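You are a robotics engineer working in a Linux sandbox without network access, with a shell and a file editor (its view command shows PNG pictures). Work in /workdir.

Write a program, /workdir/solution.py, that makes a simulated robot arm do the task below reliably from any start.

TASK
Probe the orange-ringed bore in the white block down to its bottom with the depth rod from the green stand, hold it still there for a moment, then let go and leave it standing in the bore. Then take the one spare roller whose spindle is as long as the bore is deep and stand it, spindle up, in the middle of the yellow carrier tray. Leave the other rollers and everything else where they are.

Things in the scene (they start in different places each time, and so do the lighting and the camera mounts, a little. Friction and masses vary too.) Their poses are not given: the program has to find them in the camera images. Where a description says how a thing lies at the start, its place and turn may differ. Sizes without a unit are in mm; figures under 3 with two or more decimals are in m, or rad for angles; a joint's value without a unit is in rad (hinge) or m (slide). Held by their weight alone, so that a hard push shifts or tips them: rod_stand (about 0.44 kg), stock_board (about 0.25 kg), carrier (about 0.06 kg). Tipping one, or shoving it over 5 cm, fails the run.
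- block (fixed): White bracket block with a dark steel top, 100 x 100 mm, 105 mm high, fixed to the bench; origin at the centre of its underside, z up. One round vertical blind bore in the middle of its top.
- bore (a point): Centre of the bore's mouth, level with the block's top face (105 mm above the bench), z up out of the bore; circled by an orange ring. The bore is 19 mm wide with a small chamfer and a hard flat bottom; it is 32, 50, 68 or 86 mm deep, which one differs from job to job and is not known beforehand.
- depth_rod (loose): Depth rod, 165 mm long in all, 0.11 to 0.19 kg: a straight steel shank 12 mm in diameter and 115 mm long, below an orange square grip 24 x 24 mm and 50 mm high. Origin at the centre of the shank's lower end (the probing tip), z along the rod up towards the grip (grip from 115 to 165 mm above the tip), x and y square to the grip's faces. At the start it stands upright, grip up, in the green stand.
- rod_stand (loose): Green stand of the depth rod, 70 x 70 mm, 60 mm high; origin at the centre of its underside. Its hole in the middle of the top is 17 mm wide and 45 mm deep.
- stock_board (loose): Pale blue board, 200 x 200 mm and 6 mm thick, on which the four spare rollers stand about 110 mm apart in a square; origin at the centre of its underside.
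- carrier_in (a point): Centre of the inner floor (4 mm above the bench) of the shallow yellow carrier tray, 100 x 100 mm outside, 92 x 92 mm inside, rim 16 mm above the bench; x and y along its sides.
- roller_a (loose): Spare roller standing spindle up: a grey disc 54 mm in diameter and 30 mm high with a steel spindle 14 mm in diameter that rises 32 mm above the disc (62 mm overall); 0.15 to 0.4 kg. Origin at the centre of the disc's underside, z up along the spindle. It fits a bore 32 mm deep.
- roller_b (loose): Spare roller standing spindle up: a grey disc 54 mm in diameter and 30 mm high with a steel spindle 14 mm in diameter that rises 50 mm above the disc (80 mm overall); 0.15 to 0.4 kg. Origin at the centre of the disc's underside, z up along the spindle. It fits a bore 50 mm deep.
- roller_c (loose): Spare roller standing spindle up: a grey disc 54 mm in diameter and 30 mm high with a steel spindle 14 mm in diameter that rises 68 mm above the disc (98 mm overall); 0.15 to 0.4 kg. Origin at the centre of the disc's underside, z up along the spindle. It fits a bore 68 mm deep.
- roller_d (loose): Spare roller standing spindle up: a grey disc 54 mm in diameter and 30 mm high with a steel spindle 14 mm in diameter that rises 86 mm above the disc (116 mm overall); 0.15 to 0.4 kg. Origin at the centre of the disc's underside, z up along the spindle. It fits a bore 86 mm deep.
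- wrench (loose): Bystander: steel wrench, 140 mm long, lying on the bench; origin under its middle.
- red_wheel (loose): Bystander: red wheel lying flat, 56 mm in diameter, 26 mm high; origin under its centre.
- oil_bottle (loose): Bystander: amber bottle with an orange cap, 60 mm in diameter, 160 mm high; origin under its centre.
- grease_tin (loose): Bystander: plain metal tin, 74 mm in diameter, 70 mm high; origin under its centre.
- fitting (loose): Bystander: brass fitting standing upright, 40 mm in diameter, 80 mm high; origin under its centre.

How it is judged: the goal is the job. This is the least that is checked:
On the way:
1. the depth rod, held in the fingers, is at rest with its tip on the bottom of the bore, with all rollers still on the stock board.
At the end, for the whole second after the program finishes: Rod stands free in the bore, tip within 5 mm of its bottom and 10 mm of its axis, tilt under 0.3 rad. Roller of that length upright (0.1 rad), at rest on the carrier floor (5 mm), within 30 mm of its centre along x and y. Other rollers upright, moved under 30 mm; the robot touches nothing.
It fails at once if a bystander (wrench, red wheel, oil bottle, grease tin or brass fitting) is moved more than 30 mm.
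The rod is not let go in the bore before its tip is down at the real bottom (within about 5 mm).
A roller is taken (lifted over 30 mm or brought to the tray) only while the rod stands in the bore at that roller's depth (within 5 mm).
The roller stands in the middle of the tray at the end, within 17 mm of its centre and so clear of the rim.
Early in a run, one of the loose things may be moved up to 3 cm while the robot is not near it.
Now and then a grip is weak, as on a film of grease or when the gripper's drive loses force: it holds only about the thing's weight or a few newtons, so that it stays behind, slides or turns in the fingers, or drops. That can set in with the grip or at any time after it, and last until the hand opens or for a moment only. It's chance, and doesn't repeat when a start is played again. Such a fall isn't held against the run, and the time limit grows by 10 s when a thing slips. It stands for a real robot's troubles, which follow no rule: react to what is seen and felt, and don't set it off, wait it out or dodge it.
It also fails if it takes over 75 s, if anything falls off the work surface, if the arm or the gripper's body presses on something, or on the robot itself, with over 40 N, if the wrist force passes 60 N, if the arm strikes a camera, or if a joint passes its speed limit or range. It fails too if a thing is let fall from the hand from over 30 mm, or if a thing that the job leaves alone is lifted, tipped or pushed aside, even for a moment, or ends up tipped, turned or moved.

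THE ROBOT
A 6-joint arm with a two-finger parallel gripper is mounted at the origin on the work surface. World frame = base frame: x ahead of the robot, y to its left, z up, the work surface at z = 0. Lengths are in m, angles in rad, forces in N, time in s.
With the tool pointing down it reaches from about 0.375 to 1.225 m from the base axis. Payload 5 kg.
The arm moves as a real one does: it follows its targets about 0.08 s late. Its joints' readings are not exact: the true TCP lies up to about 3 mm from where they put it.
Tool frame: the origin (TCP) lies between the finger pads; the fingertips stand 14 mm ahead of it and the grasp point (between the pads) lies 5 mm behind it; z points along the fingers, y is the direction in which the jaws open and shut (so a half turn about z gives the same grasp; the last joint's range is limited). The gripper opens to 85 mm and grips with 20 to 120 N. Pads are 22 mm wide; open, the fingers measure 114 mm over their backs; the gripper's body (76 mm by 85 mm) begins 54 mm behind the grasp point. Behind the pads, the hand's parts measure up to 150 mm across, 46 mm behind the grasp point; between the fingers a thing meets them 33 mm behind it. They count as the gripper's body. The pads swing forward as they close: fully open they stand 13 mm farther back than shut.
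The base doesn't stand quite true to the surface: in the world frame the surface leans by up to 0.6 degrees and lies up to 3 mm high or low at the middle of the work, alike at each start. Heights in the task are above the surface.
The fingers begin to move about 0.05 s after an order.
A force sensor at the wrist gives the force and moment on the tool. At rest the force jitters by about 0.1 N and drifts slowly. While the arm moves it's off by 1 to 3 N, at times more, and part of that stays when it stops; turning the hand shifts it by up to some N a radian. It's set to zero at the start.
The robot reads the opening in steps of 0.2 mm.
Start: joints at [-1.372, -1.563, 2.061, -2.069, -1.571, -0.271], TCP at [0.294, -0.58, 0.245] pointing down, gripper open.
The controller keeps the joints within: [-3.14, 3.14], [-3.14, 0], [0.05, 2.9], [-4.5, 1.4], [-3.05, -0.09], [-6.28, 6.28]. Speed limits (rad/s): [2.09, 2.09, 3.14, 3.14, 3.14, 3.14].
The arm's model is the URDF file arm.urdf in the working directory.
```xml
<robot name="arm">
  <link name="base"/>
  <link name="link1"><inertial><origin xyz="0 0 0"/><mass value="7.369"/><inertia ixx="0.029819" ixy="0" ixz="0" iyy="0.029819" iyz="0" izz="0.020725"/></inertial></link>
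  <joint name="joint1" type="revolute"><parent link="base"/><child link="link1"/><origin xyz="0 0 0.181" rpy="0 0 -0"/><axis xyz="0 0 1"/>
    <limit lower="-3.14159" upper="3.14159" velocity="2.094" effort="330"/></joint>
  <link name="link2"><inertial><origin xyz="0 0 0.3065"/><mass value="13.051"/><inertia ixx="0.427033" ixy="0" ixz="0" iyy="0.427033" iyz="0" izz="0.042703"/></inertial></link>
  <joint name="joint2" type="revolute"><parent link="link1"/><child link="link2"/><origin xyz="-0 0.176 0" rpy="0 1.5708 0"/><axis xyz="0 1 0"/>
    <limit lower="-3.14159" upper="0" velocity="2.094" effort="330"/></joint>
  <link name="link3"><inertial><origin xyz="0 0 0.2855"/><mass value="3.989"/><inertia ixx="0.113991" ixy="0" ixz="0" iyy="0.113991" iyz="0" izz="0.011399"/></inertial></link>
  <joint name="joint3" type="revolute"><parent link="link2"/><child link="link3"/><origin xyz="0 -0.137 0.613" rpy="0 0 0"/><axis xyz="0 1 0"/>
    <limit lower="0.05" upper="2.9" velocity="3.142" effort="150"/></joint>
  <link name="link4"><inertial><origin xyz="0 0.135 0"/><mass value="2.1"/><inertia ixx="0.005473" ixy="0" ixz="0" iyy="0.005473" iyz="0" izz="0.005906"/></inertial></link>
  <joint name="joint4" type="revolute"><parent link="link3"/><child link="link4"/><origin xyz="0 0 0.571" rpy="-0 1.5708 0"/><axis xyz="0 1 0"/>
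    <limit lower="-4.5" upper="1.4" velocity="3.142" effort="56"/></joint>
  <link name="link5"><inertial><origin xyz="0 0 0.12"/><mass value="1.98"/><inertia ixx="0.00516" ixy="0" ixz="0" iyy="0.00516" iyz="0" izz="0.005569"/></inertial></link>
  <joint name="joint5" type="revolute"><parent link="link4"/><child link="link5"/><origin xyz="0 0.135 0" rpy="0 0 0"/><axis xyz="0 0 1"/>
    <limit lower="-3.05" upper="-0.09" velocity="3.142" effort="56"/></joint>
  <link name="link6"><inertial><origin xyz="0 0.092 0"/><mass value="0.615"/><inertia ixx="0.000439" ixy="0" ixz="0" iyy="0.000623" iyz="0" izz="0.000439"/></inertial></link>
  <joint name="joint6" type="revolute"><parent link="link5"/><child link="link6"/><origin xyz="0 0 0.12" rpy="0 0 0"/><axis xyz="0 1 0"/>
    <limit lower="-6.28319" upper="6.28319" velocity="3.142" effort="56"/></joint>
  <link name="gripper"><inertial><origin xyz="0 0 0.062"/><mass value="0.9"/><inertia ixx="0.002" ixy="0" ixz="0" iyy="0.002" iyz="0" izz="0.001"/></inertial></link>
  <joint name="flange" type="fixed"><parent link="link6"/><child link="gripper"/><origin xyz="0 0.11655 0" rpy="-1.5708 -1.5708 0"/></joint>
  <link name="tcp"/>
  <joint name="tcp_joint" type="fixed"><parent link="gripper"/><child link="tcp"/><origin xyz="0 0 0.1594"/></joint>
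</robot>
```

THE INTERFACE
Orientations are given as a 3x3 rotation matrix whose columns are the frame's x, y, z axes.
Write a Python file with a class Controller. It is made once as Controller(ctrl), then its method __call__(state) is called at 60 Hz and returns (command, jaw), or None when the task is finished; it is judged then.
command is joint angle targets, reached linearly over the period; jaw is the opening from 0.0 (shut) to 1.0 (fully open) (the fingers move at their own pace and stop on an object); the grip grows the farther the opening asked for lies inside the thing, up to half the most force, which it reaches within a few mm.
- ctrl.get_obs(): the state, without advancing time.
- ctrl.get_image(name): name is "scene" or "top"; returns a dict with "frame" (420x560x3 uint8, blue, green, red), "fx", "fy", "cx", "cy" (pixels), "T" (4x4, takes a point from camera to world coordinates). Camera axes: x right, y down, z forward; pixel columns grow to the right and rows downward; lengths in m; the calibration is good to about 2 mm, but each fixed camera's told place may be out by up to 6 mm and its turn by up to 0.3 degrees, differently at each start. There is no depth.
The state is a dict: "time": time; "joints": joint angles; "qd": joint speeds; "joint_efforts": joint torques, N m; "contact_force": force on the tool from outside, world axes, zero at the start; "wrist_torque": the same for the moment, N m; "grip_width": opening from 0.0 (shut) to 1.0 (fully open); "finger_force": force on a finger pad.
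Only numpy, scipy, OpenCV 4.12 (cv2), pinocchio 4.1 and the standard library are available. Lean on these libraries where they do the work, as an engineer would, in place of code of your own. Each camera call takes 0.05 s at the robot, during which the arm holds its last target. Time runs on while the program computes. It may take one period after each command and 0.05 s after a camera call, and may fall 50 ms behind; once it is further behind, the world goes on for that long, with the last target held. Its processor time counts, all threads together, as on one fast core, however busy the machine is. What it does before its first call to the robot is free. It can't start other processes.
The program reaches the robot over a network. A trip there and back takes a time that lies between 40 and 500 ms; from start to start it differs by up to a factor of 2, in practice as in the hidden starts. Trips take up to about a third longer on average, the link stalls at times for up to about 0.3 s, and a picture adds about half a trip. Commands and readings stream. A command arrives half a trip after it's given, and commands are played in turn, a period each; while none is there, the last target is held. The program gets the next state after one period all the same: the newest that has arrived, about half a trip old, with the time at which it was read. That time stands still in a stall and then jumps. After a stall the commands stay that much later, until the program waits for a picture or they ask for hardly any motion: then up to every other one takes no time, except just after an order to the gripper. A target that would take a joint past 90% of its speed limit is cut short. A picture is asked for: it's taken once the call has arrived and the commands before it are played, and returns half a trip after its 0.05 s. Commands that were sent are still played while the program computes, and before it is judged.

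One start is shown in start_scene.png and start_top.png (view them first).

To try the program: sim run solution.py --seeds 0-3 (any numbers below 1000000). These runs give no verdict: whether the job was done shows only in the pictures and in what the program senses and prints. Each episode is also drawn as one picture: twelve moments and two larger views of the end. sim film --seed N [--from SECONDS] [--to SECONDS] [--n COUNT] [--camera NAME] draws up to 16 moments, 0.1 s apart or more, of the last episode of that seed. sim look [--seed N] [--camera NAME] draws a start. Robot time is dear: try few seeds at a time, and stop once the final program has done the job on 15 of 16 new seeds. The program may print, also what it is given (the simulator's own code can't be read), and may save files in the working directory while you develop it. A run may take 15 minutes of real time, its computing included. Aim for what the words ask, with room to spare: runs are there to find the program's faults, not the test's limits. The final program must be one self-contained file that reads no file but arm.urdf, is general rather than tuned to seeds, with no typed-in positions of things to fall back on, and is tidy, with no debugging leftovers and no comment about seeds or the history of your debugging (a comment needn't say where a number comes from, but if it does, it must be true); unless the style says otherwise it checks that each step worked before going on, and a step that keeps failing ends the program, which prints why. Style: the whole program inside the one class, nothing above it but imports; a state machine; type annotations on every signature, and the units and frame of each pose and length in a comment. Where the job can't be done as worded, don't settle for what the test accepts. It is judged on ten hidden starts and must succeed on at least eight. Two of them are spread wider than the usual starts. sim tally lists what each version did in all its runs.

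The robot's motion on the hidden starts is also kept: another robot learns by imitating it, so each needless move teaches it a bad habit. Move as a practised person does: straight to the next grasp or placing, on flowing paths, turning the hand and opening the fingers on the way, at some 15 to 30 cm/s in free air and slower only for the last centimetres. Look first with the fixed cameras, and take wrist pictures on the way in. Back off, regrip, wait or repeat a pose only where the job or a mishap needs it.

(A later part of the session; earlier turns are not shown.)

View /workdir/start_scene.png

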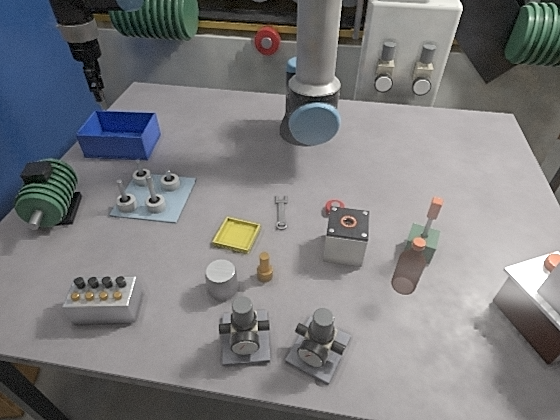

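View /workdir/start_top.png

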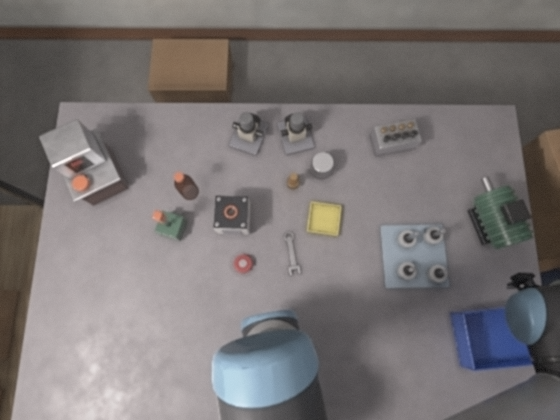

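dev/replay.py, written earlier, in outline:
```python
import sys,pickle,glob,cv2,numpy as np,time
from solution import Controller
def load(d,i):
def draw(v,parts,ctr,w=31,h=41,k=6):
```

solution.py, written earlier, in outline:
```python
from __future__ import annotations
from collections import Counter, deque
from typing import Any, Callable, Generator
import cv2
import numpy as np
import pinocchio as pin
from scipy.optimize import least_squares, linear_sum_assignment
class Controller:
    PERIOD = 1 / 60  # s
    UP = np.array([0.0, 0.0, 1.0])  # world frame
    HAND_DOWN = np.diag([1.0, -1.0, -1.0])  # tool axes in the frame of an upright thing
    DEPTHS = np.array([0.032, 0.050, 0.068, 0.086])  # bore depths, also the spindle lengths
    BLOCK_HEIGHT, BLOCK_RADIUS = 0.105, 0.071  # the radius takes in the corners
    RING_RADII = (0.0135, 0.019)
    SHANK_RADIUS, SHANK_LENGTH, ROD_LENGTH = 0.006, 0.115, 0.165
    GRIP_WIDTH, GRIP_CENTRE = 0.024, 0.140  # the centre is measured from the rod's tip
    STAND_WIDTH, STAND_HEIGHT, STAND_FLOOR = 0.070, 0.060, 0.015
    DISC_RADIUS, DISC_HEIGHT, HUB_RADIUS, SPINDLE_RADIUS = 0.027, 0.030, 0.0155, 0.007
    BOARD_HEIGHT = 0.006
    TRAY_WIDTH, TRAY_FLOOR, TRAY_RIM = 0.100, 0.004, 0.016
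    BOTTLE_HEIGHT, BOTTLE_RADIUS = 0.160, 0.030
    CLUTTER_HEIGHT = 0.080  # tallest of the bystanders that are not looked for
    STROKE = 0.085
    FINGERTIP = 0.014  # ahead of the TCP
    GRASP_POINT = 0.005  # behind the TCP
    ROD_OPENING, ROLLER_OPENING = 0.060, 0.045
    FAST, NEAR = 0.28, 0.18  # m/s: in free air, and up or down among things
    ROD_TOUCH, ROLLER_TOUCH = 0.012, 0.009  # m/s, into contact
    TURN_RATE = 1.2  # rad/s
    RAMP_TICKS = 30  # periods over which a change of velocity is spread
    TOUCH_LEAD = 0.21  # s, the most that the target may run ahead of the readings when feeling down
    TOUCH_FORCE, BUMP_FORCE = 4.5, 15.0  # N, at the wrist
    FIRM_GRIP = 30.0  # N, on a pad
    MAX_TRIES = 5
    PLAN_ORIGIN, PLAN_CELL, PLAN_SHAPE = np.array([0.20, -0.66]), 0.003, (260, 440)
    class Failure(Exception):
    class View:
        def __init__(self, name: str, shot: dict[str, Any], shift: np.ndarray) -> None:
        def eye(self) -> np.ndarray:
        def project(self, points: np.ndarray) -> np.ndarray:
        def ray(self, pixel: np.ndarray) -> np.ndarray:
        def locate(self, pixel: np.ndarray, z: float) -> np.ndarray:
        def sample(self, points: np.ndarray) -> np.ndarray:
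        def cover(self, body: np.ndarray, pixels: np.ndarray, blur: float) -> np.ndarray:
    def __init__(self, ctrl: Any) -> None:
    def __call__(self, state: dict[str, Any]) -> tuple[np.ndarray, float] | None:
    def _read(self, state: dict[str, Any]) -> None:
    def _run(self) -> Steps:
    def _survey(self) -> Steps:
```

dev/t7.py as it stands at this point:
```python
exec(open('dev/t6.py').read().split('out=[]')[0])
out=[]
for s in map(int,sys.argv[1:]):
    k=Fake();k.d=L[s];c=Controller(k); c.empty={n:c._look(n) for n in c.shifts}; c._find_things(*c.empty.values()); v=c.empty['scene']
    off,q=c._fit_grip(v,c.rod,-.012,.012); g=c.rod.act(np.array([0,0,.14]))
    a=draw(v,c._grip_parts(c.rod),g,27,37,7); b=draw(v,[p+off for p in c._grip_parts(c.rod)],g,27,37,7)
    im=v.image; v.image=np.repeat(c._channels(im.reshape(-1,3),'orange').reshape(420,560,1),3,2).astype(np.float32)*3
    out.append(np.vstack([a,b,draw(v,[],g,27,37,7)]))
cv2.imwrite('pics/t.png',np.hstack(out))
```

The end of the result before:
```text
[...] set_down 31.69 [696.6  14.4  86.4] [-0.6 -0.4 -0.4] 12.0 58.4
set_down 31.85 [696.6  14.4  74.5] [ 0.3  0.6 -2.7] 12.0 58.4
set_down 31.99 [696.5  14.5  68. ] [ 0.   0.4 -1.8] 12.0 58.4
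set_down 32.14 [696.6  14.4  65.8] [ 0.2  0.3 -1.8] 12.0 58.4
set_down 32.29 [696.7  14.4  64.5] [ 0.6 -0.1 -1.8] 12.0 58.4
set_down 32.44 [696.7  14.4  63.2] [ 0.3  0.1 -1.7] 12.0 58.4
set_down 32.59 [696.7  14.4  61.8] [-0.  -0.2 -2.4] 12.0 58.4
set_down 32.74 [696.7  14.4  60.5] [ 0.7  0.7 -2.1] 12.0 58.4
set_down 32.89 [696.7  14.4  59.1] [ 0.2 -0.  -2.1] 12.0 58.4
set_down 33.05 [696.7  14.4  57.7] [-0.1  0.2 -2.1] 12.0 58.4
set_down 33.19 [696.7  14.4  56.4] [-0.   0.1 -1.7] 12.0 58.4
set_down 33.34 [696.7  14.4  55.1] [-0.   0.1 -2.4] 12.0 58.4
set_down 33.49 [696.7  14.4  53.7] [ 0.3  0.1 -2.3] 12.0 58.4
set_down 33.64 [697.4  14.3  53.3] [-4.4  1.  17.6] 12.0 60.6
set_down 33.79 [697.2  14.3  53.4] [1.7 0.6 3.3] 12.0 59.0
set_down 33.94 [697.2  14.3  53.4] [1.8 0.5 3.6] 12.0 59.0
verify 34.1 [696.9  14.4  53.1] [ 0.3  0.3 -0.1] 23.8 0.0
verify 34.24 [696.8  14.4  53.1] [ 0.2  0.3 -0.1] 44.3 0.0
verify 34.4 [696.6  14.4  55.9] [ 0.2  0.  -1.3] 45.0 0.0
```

```bash
cd /workdir && cat > dev/t7.py <<'EOF'
import sys,pickle; sys.path[:0]=['.','dev']
import numpy as np,pinocchio as pin
from solution import Controller
np.set_printoptions(precision=3,suppress=True,linewidth=200)
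L=pickle.load(open('data/looks.pkl','rb'))
class Fake:
    def get_image(s,n): return s.d[n]
    def get_obs(s): return dict(finger_force=0,contact_force=np.zeros(3))
R=[];bad=[]
for s,d in L.items():
    k=Fake();k.d=d;c=Controller(k)
    c.empty={n:c._look(n) for n in c.shifts}
    if not c._find_things(*c.empty.values()): bad.append(s); continue
    if not all([c._refind_roller(c.empty['scene'],i) for i in range(4)]): print('refind',s)
    R.append([c.stand[:2],c.bore[:2],c.board[:2],c.tray[:2],c.bottle[:2]])
R=np.array(R); print(bad)
for n,i in zip('stand bore board tray bottle'.split(),range(5)): print(n,np.percentile(R[:,i],[0,2,50,98,100],axis=0).T, np.hypot(*R[:,i].T).min())
q0=np.array([-1.372,-1.563,2.061,-2.069,-1.571,-0.271])
for y in (0.5,0.4,0.3,0.2,0.1,0,-0.2):
    row=''
    for x in np.arange(0.2,0.5,0.025):
        c.joints=q0.copy(); c.target=c._tool_pose(q0); c.held=c._grasp_on(c.GRIP_CENTRE).inverse(); ok=True
        for yaw in (0,.4,.8,1.2):
            rod=c._facing_camera(c._upright([x,y,.015],yaw)); h=c._raised(c._tool_for(rod),.06); j=q0
            for r in c._path([(c._raised(h,.03),c.FAST),(h,c.FAST),(c._tool_for(rod),c.NEAR)],0):
                b,j=j,c._solve(j,c._on_path(r,c.target.rotation)); ok&=c._allowed(b,j,1/60,.02)
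        row+='.' if ok else 'X'
    print(y,row)
EOF
python3 dev/t7.py
```

```text
[182]
stand [[0.343 0.356 0.488 0.604 0.618]
 [0.229 0.244 0.354 0.467 0.477]] 0.4604918723882118
bore [[0.415 0.429 0.575 0.686 0.714]
 [0.014 0.033 0.147 0.267 0.298]] 0.44219419432858087
board [[ 0.401  0.406  0.48   0.595  0.604]
 [-0.439 -0.428 -0.324 -0.185 -0.169]] 0.49142865605036756
tray [[ 0.426  0.447  0.58   0.698  0.701]
 [-0.197 -0.182 -0.056  0.047  0.056]] 0.4334479413516319
bottle [[ 0.506  0.615  0.674  0.74   0.803]
 [-0.072  0.246  0.303  0.38   0.396]] 0.5527096887155137
0.5 ............
0.4 ............
0.3 ............
0.2 ............
0.1 ............
0 ............
-0.2 ............
```

```bash
cd /workdir && md5sum solution.py && sim run solution.py --seeds 40-43
```

```text
d61698d07f1072e98313261d35814969  solution.py
seed 40: ran (32.98 s, 0.35 s of it while the program computed)
  peaks (forces smoothed over 0.04 s; joint_speed as a share of its limit): {'wrist_N': 24.38, 'joint_speed': 0.38}
  printed:
    The rod slipped in the fingers.
    Done: the bore is 68 mm deep and its roller is in the tray.
seed 41: ran (27.45 s, 0.3 s of it while the program computed)
  peaks (forces smoothed over 0.04 s; joint_speed as a share of its limit): {'wrist_N': 29.73, 'joint_speed': 0.39}
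  printed:
    Done: the bore is 68 mm deep and its roller is in the tray.
seed 42: ran (26.11 s, 0.26 s of it while the program computed)
  peaks (forces smoothed over 0.04 s; joint_speed as a share of its limit): {'wrist_N': 30.75, 'joint_speed': 0.48}
  printed:
    Done: the bore is 50 mm deep and its roller is in the tray.
seed 43: ran (27.53 s, 0.26 s of it while the program computed)
  peaks (forces smoothed over 0.04 s; joint_speed as a share of its limit): {'wrist_N': 20.49, 'joint_speed': 0.36}
  printed:
    Done: the bore is 50 mm deep and its roller is in the tray.
seed 40 drawn, picture: /workdir/pics/film_37_40.png
seed 41 drawn, picture: /workdir/pics/film_37_41.png
seed 42 drawn, picture: /workdir/pics/film_37_42.png
seed 43 drawn, picture: /workdir/pics/film_37_43.png
4 run
```

View /workdir/pics/film_37_40.png

```bash
cd /workdir && cat > dev/ends.py <<'EOF'
import sys,glob,cv2,numpy as np
T=[]
for s in sys.argv[1:]:
    f=sorted(glob.glob(f'pics/film_*_{s}.png'),key=lambda n:int(n.split('_')[1]))[-1]
    im=cv2.imread(f)[675:,600:][110:350,90:510]; im=cv2.resize(im,None,fx=2.2,fy=2.2,interpolation=cv2.INTER_CUBIC); cv2.putText(im,s,(5,25),0,.9,(0,255,255),2); T.append(im)
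cv2.imwrite('pics/t.png',np.vstack([np.hstack(T[i:i+2]) for i in range(0,len(T),2)]))
EOF
python3 dev/ends.py 40 41 42 43
```

View /workdir/pics/t.png

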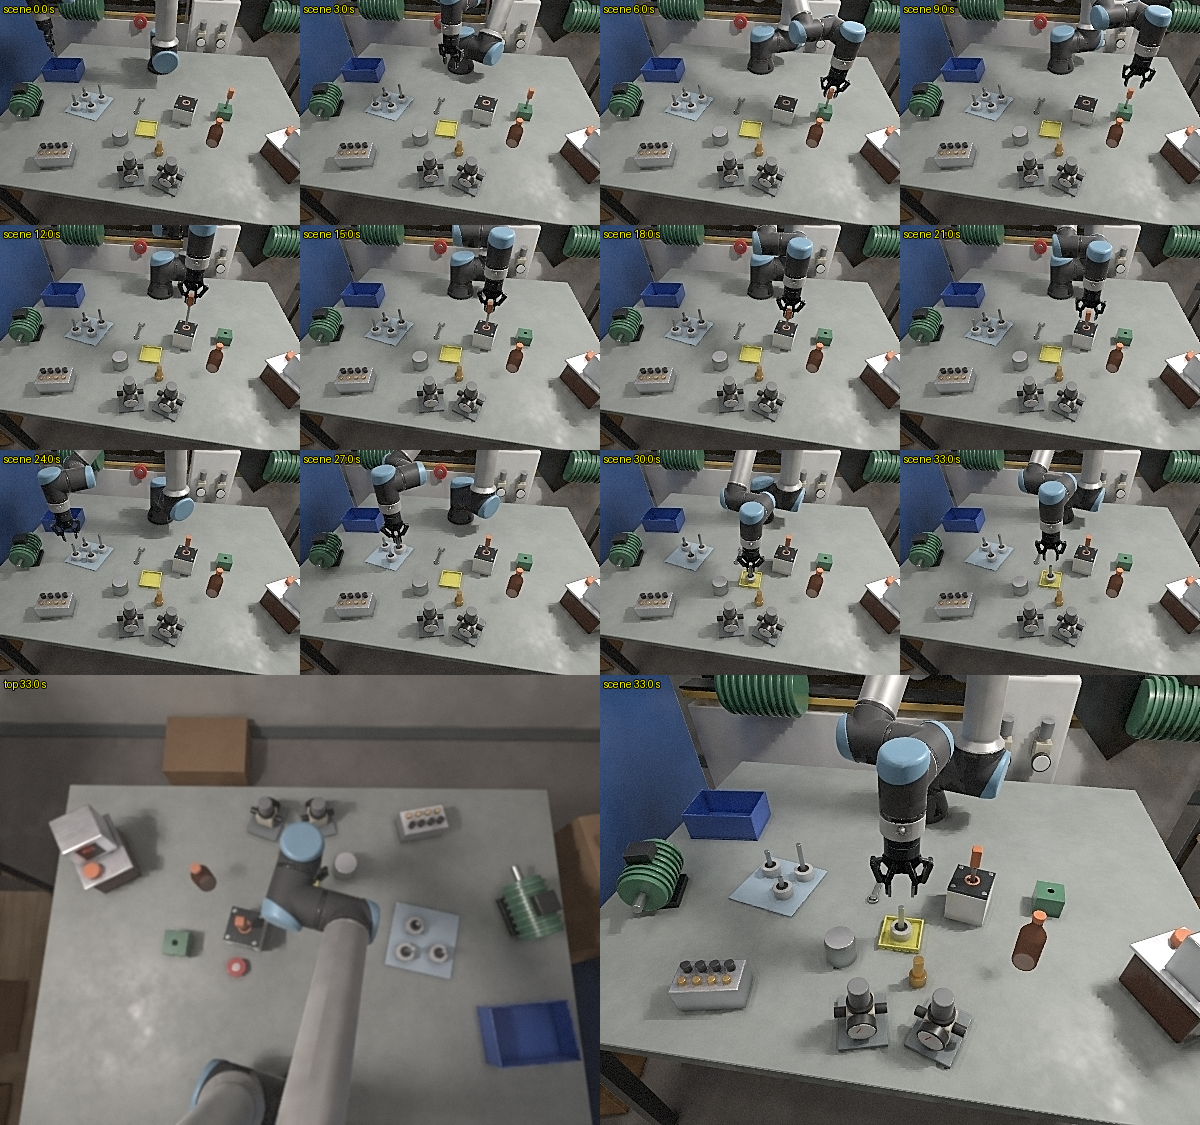

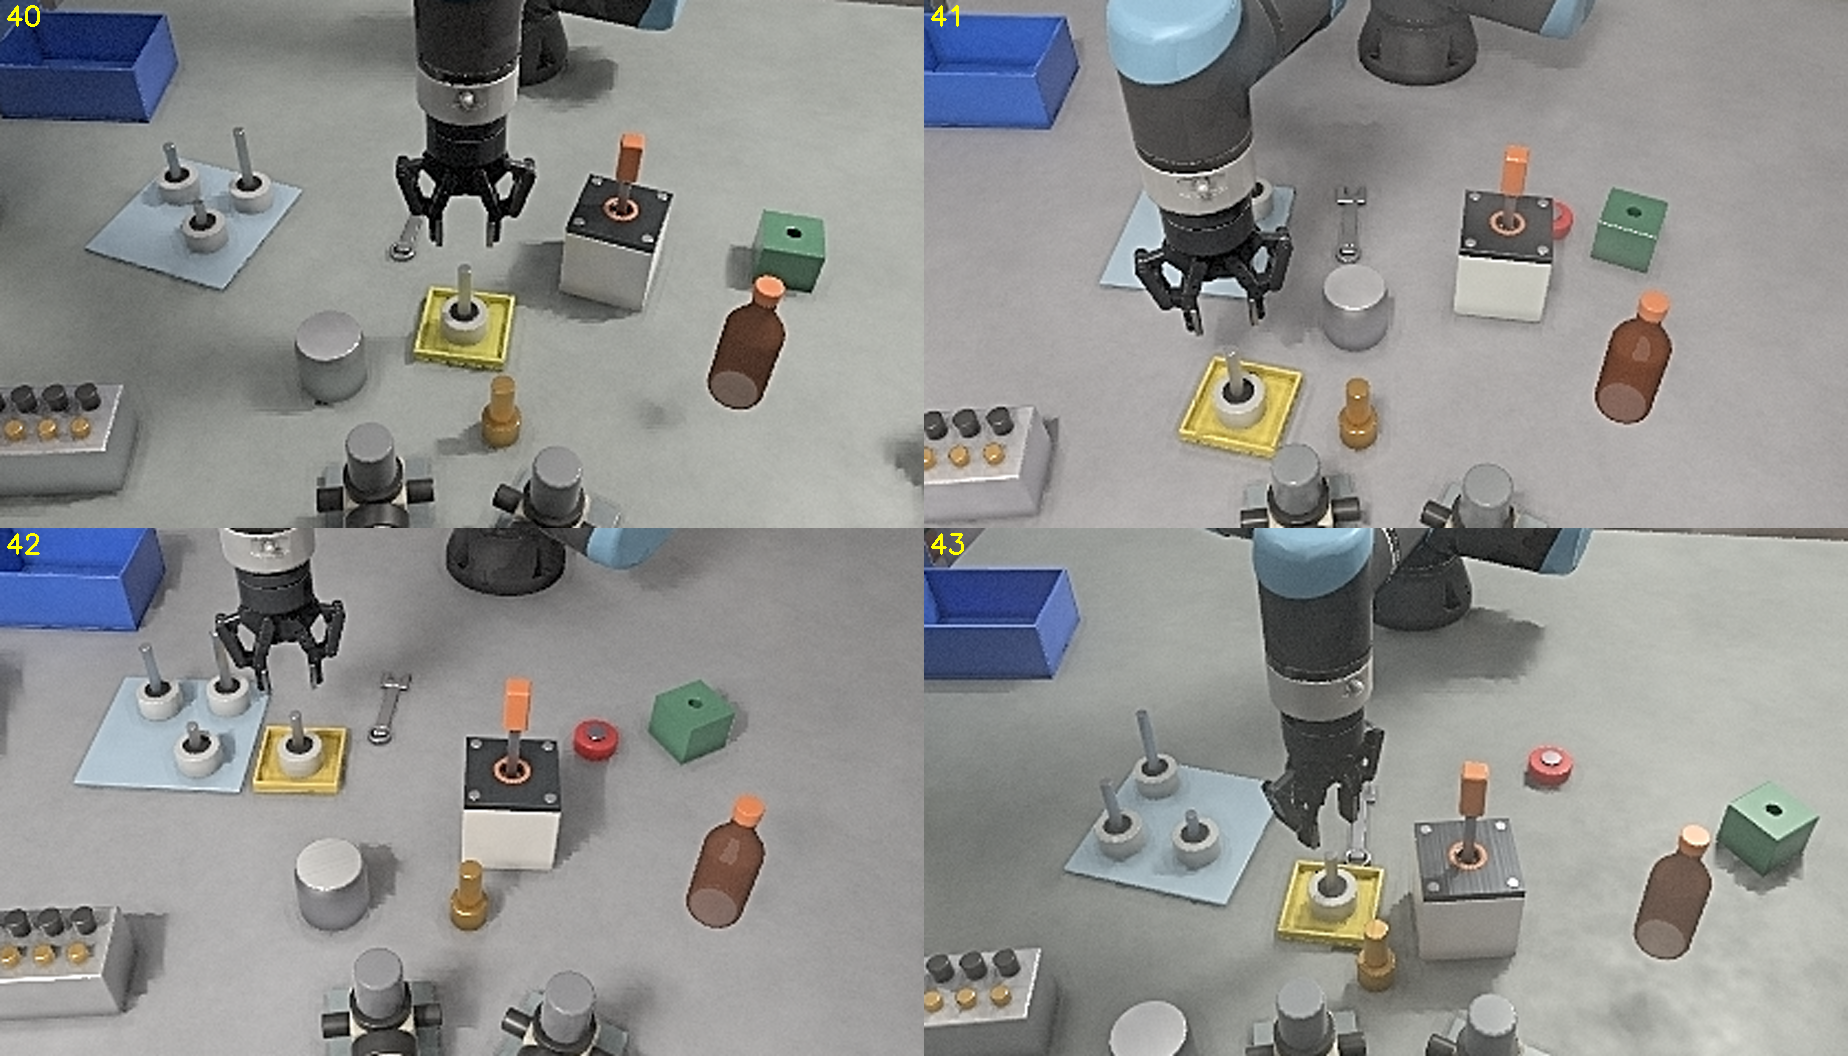

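```bash
cd /workdir && sim run solution.py --seeds 44-47 | grep -v -e printed: -e drawn | sed 's/(forces smoothed.*limit)//'; python3 dev/ends.py 44 45 46 47
```

View /workdir/pics/t.png

```text
seed 44: ran (30.62 s, 0.28 s of it while the program computed)
  peaks : {'wrist_N': 26.78, 'joint_speed': 0.35}
    Done: the bore is 86 mm deep and its roller is in the tray.
seed 45: ran (24.18 s, 0.31 s of it while the program computed)
  peaks : {'wrist_N': 29.13, 'joint_speed': 0.39}
    Done: the bore is 32 mm deep and its roller is in the tray.
seed 46: ran (27.16 s, 0.37 s of it while the program computed)
  peaks : {'wrist_N': 19.11, 'joint_speed': 0.37}
    Done: the bore is 50 mm deep and its roller is in the tray.
seed 47: ran (26.04 s, 0.27 s of it while the program computed)
  peaks : {'wrist_N': 21.54, 'joint_speed': 0.33}
    Done: the bore is 50 mm deep and its roller is in the tray.
4 run
```

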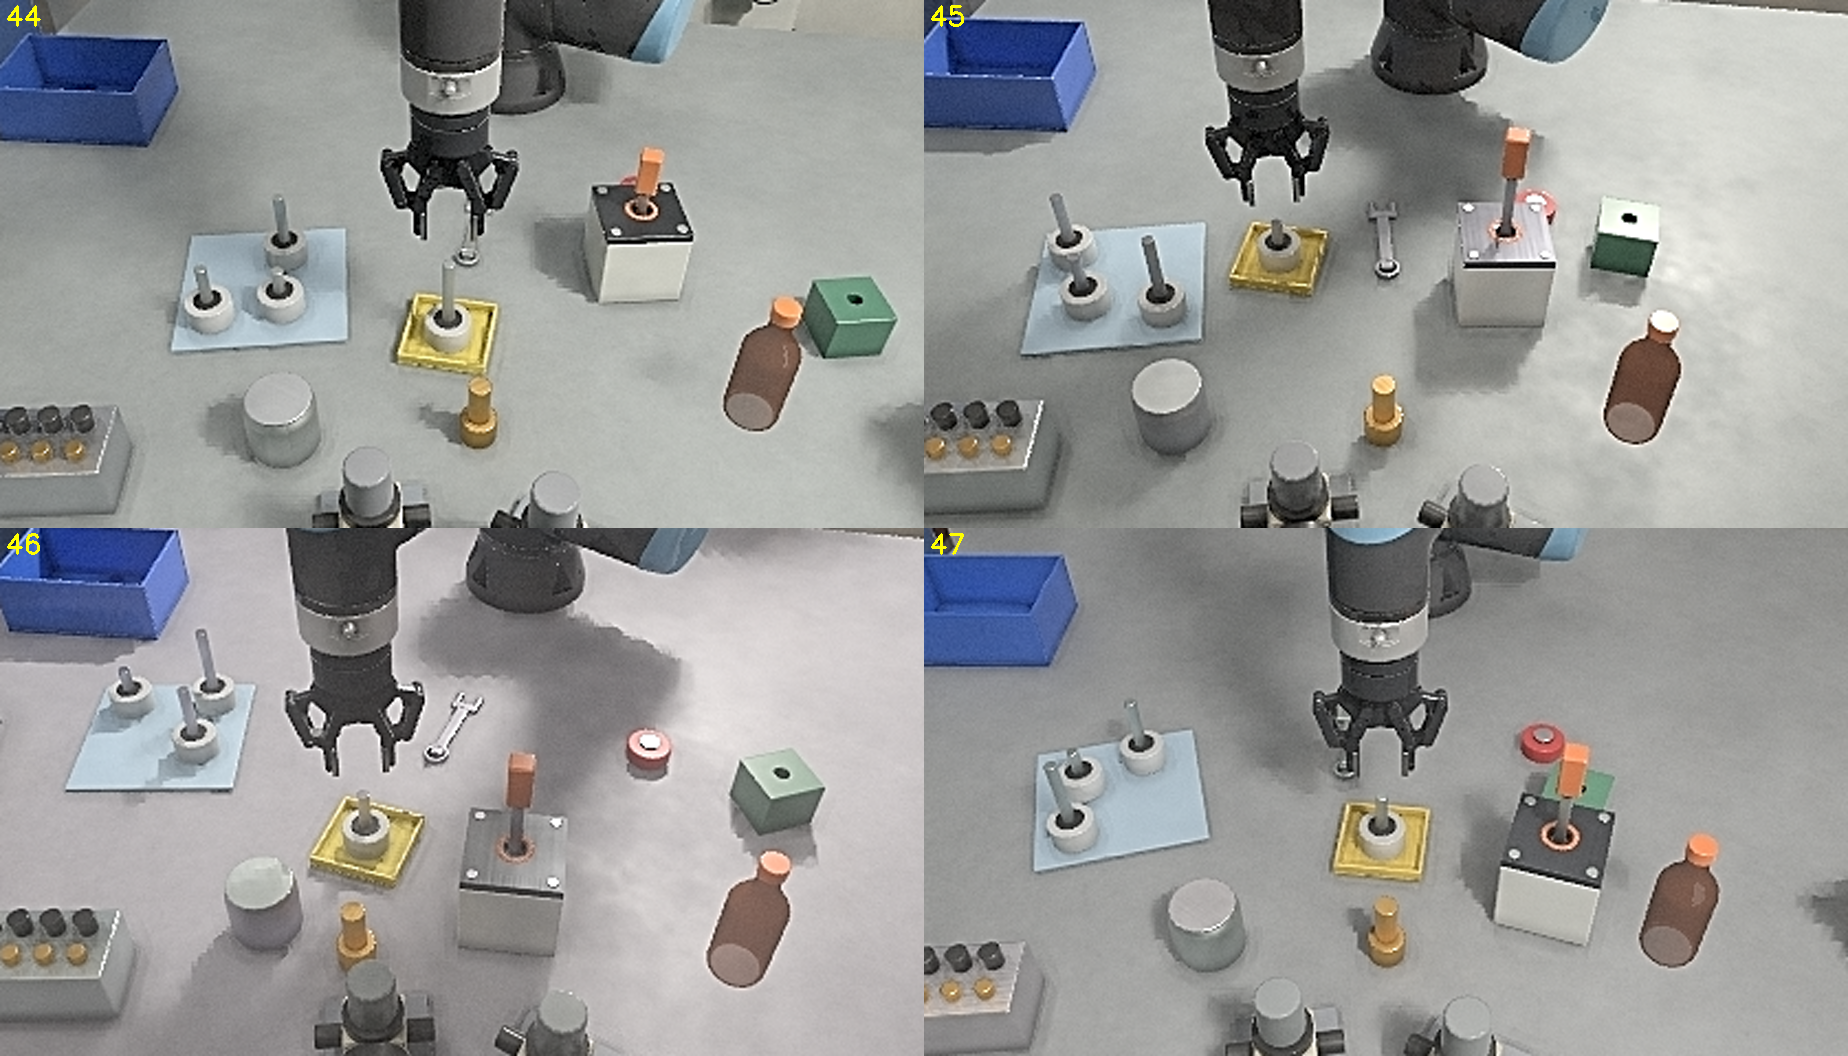

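```bash
cd /workdir && sim run solution.py --seeds 48-51 | grep -v -e printed: -e drawn | sed 's/(forces smoothed.*limit)//'; python3 dev/ends.py 48 49 50 51
```

View /workdir/pics/t.png

```text
seed 48: ran (31.34 s, 0.26 s of it while the program computed)
  peaks : {'wrist_N': 23.95, 'joint_speed': 0.36}
    The rod slipped in the fingers.
    Done: the bore is 50 mm deep and its roller is in the tray.
seed 49: ran (27.07 s, 0.24 s of it while the program computed)
  peaks : {'wrist_N': 18.66, 'joint_speed': 0.33}
    Done: the bore is 50 mm deep and its roller is in the tray.
seed 50: ran (28.98 s, 0.26 s of it while the program computed)
  peaks : {'wrist_N': 21.71, 'joint_speed': 0.45}
    Done: the bore is 68 mm deep and its roller is in the tray.
seed 51: ran (23.68 s, 0.26 s of it while the program computed)
  peaks : {'wrist_N': 25.96, 'joint_speed': 0.34}
    Done: the bore is 32 mm deep and its roller is in the tray.
4 run
```

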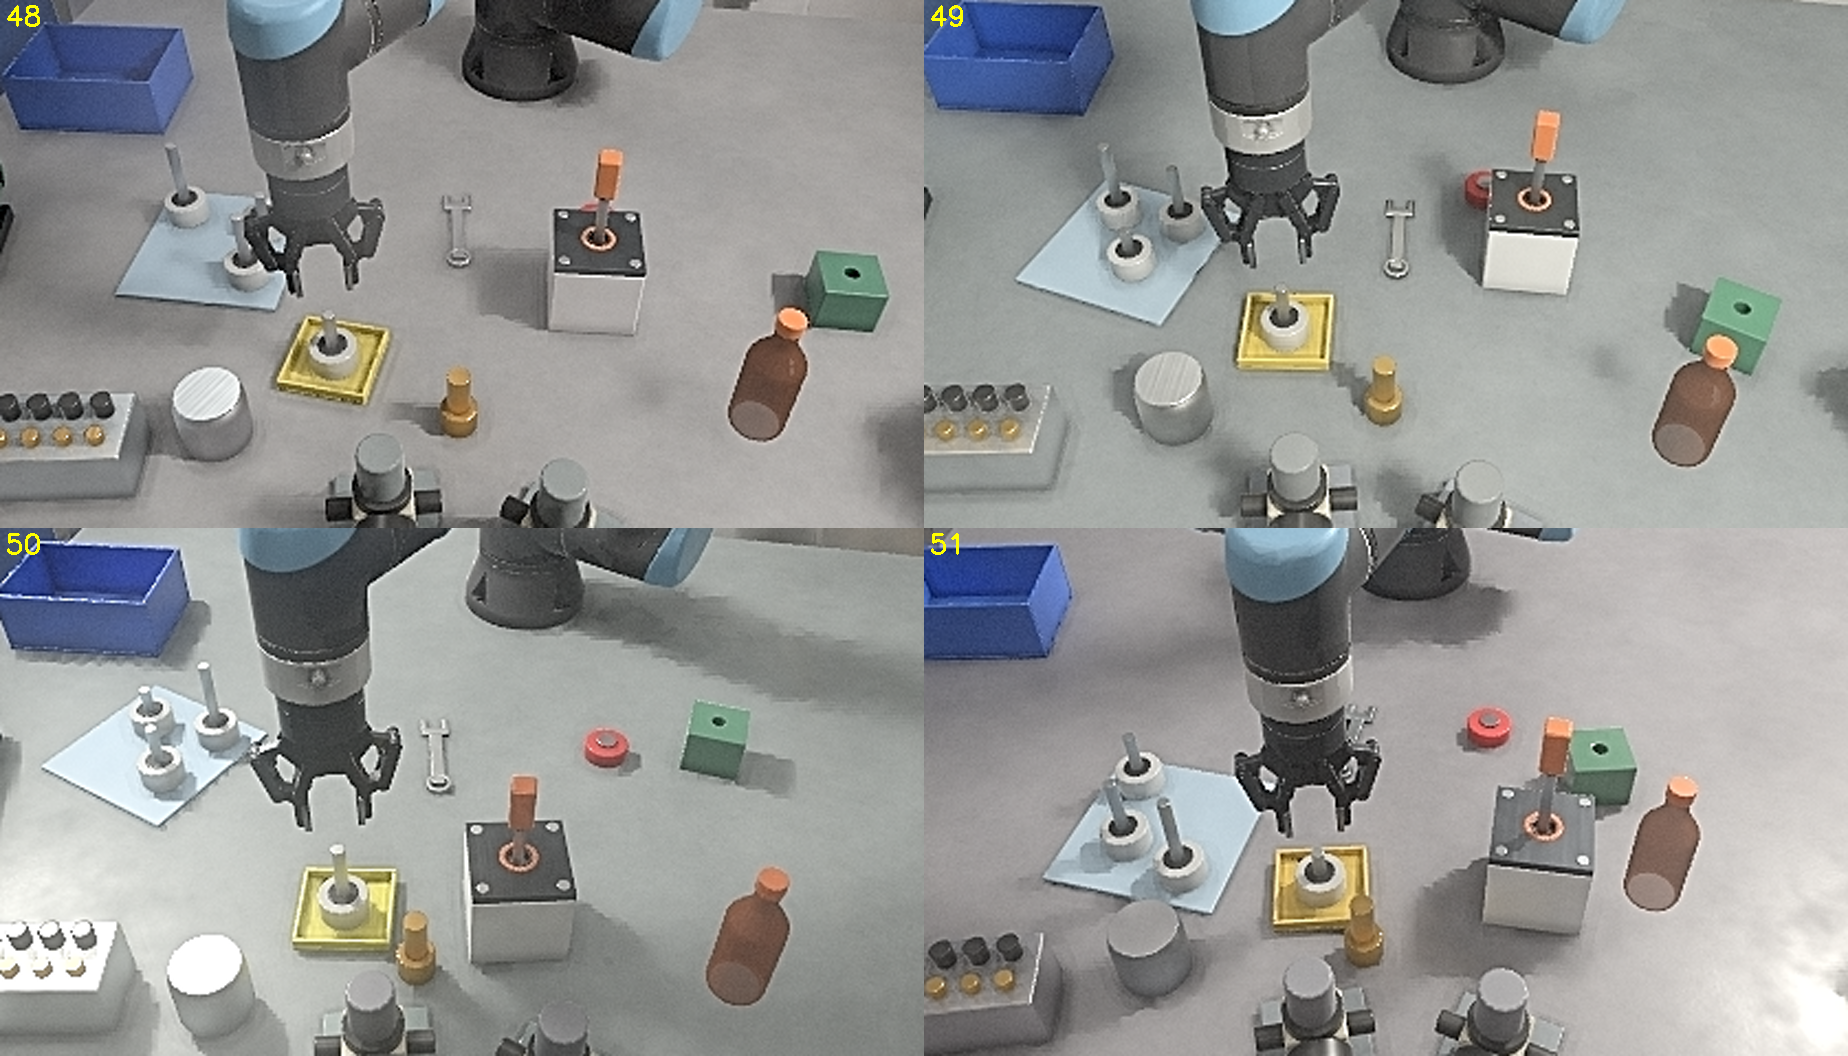

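```bash
cd /workdir && sim run solution.py --seeds 52-55 | grep -v -e printed: -e drawn | sed 's/(forces smoothed.*limit)//'; python3 dev/ends.py 52 53 54 55; sim tally | tail -3; md5sum solution.py
```

View /workdir/pics/t.png

```text
seed 52: ran (34.23 s, 0.32 s of it while the program computed)
  peaks : {'wrist_N': 32.06, 'joint_speed': 0.41}
    The rod slipped in the fingers.
    The roller slipped in the fingers.
    Done: the bore is 32 mm deep and its roller is in the tray.
seed 53: ran (24.2 s, 0.28 s of it while the program computed)
  peaks : {'wrist_N': 22.25, 'joint_speed': 0.31}
    Done: the bore is 32 mm deep and its roller is in the tray.
seed 54: ran (29.5 s, 0.28 s of it while the program computed)
  peaks : {'wrist_N': 19.95, 'joint_speed': 0.41}
    Done: the bore is 68 mm deep and its roller is in the tray.
seed 55: ran (31.78 s, 0.28 s of it while the program computed)
  peaks : {'wrist_N': 26.79, 'joint_speed': 0.32}
    Done: the bore is 86 mm deep and its roller is in the tray.
4 run
version 9, dev/logged.py: 1 runs, on seeds 20; peak wrist force 3 N, highest fall 114 mm, largest shift of a thing to be left alone 0 mm
version 10, dev/logged.py: 1 runs, on seeds 38; peak wrist force 22 N, highest fall 0 mm, largest shift of a thing to be left alone 3 mm
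version 11, solution.py as it stands: 16 runs, on seeds 40-55; peak wrist force 32 N, highest fall 0 mm, largest shift of a thing to be left alone 4 mm
d61698d07f1072e98313261d35814969  solution.py
```

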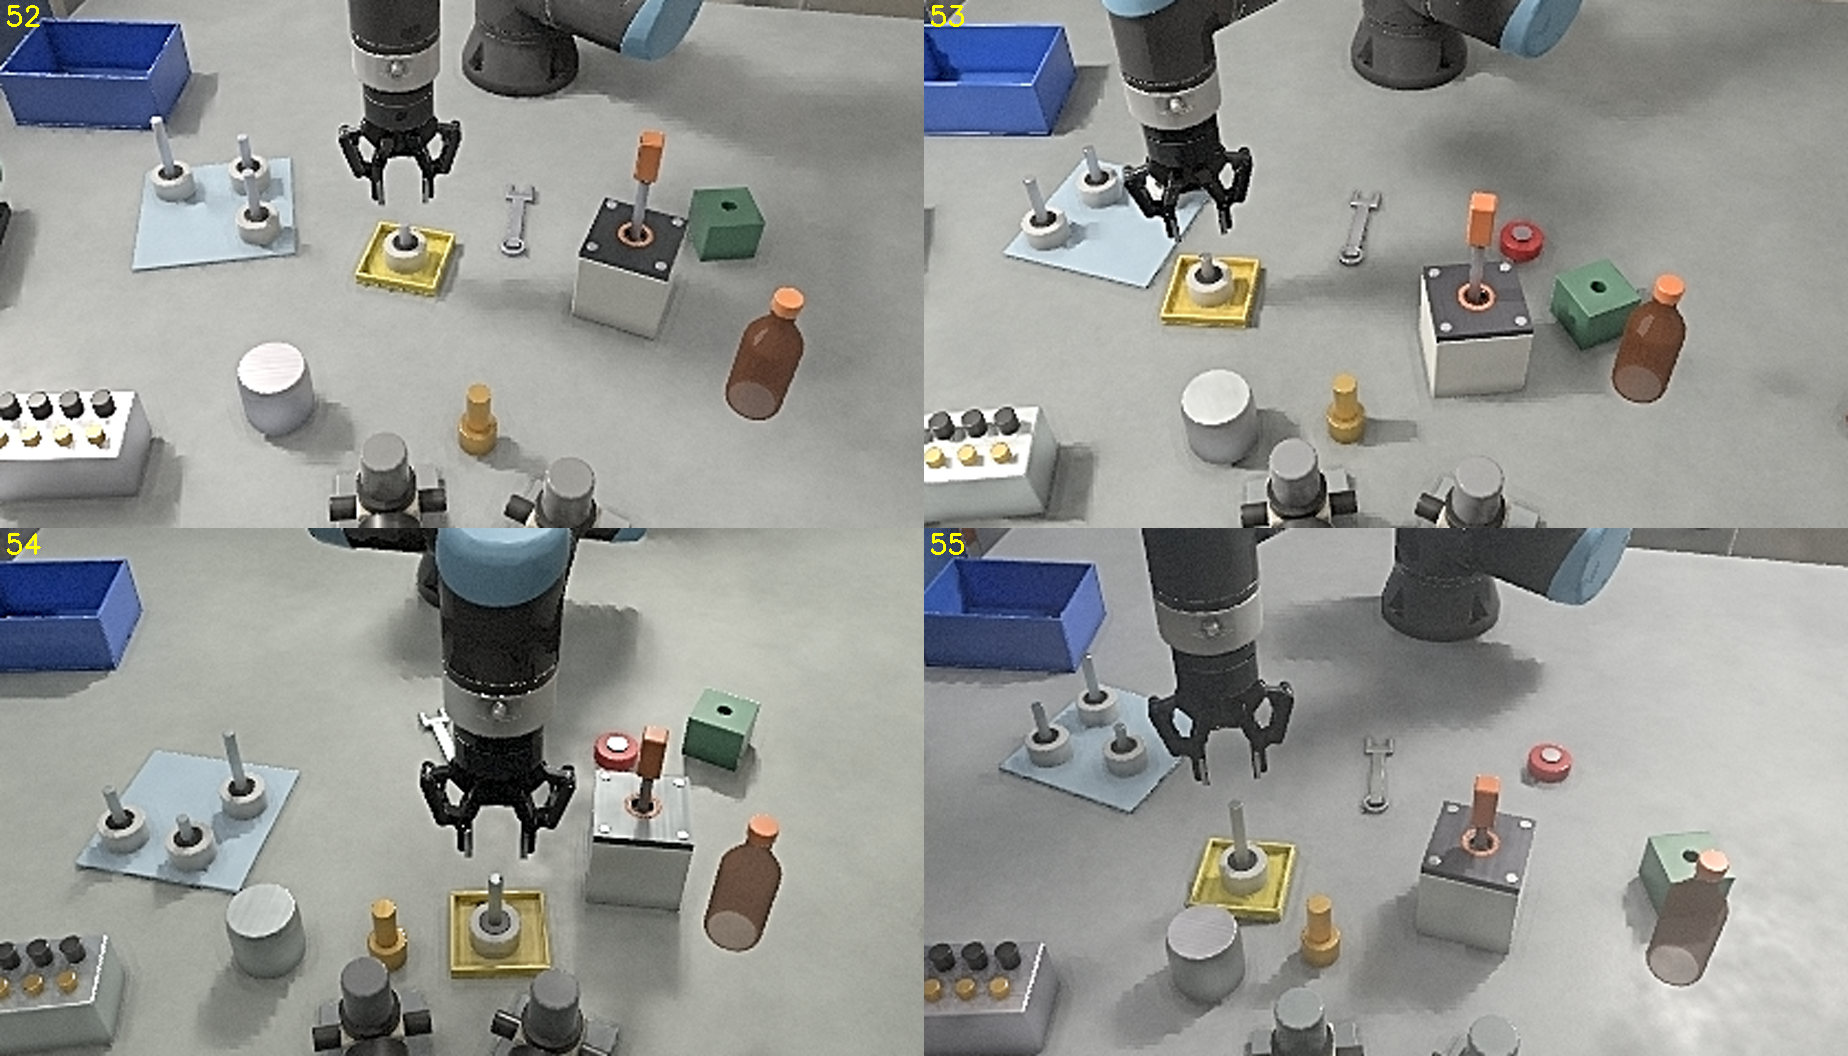

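```bash
cd /workdir && cat > dev/t8.py <<'EOF'
import sys,glob,pickle; sys.path[:0]=['.','dev']
import numpy as np,cv2
from replay import load
np.set_printoptions(precision=1,suppress=True,linewidth=200)
for f in sorted(glob.glob('data/run_*'))[2:]:
    d=pickle.load(open(f,'rb')); S=d['shots']
    if S[-1]['state']!='verify': continue
    idx={}
    for i,s in enumerate(S):
        if s['name']=='scene': idx.setdefault(s['state'],i)
    c,vl=load(d,len(S)-1); V={k:c.View('scene',S[i]['shot'],c.shifts['scene']) for k,i in idx.items()}; V['verify']=vl
    def stand(v):
        def shape(p):
            st=c._prism(c._upright([*p[:2],0],p[2]),.07,0,.06); return [st[4:],st]
        def tint(v):
            return c._plan(v,.04,'green')*c._around(c.stand,.075)
        m=(tint(v)>.5); return np.array(np.nonzero(m)).mean(1)*3
    def board(v):
        p=c._plan(v,.006,'blue')*c._around(c.board,.17); return p
    def shift(a,b):
        try: W=cv2.findTransformECC(a,b,np.eye(2,3,dtype=np.float32),cv2.MOTION_TRANSLATION)[1]; return W[::-1,2]*3
        except cv2.error: return np.full(2,np.nan)
    g=lambda v:c._plan(v,.04,'green')*c._around(c.stand,.075)
    o=f'{f[-8:-4]} stand {shift(g(V["reach_rod"]),g(vl))} board {shift(board(V["gauge"]),board(vl))} tray {(c._fit_tray(vl,c.tray)[0]-c._fit_tray(V["gauge"],c.tray)[0])[:2]*1e3}'
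    r=[np.linalg.norm(c._fit_roller(vl,[c.rollers[i]],[])[0]-c._fit_roller(V['gauge'],[c.rollers[i]],[])[0])*1e3 for i in range(4) if i!=c.chosen]
    F=np.array([l[1]['contact_force'] for l in d['log']]); St=np.array([l[0] for l in d['log']]); out=''
    for st in('grip_rod','grip_roller'):
        i=np.where(St==st)[0]; out+=f' {np.hypot(*(F[i[0]:i[-1]+15,:2]-F[i[0],:2]).T).max():.1f}N'
    print(o,'rollers',np.array(r),out)
EOF
python3 dev/t8.py
```

```text
4343 stand [-0.3  0.8] board [-0.2 -0. ] tray [ 1.1 -0.1] rollers [0.  0.  0.1]  2.3N 2.1N
9059 stand [-2.1 -0.3] board [0.7 1. ] tray [ 1.5 -0.2] rollers [ 0.1  0.2 13.9]  3.8N 4.9N
0553 stand [-0.8  0.2] board [-0.1 -0.1] tray [ 2.3 -0.5] rollers [0.  0.1 0. ]  1.9N 4.2N
7047 stand [-0.2 -3.2] board [-0.5 -0.2] tray [ 2.6 -0.1] rollers [0.2 0.2 0.1]  4.9N 3.5N
1941 stand [-1.4  0.1] board [-0.1 -0.3] tray [1.6 0.2] rollers [0.1 0.1 0. ]  4.5N 1.5N
6495 stand [-1.2  3.4] board [-1.1  0.4] tray [1.8 0.1] rollers [0.  0.2 0.1]  2.6N 4.9N
2563 stand [-1.4  3.7] board [-1.2  0.2] tray [1.7 0. ] rollers [0.  0.1 0. ]  2.2N 2.9N
1563 stand [-1.9 -0.4] board [0.3 1. ] tray [1.5 0. ] rollers [ 0.2  0.1 10.6]  3.4N 4.7N
4219 stand [-3.1 -1.6] board [-0.2  0. ] tray [ 1.5 -0. ] rollers [0.4 0.  0. ]  2.0N 1.8N
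9869 stand [-0.6 -1.2] board [-0.1 -0.4] tray [ 2.4 -0.1] rollers [0.3 0.1 0.1]  8.9N 2.0N
3906 stand [0.1 0.7] board [-0.2 -0.2] tray [ 1.5 -0. ] rollers [0.  0.  0.1]  4.7N 5.8N
1478 stand [-0.5  0.2] board [0.5 0.4] tray [0.9 0.1] rollers [0.5 1.7 0.3]  1.4N 1.6N
4226 stand [1.3 1.9] board [ 0.2 -0.7] tray [1.1 0.3] rollers [0.8 0.1 0.9]  10.4N 2.2N
7422 stand [-0.1  0.2] board [-0.9 -0.1] tray [ 0.2 -0.1] rollers [0.1 0.  0.2]  3.7N 1.9N
7875 stand [-1.   0.4] board [-0.3 -0.1] tray [ 1.7 -0.3] rollers [0.1 0.  0. ]  4.5N 3.5N
4318 stand [-0.7  0.1] board [-0.1 -0. ] tray [ 2.7 -0. ] rollers [0.  0.1 0.2]  2.8N 1.9N
7970 stand [-0.7  0.1] board [ 0.4 -1.6] tray [ 1.7 -0. ] rollers [ 1.5  0.2 20. ]  4.4N 1.8N
5204 stand [-0.8 -0.2] board [-1.   0.8] tray [ 0.8 -0.6] rollers [0.6 0.4 0.1]  4.6N 4.3N
3262 stand [ 0.1 -1.7] board [-0.1 -0.1] tray [ 0.5 -0. ] rollers [0.2 0.  0.1]  3.5N 6.7N
```

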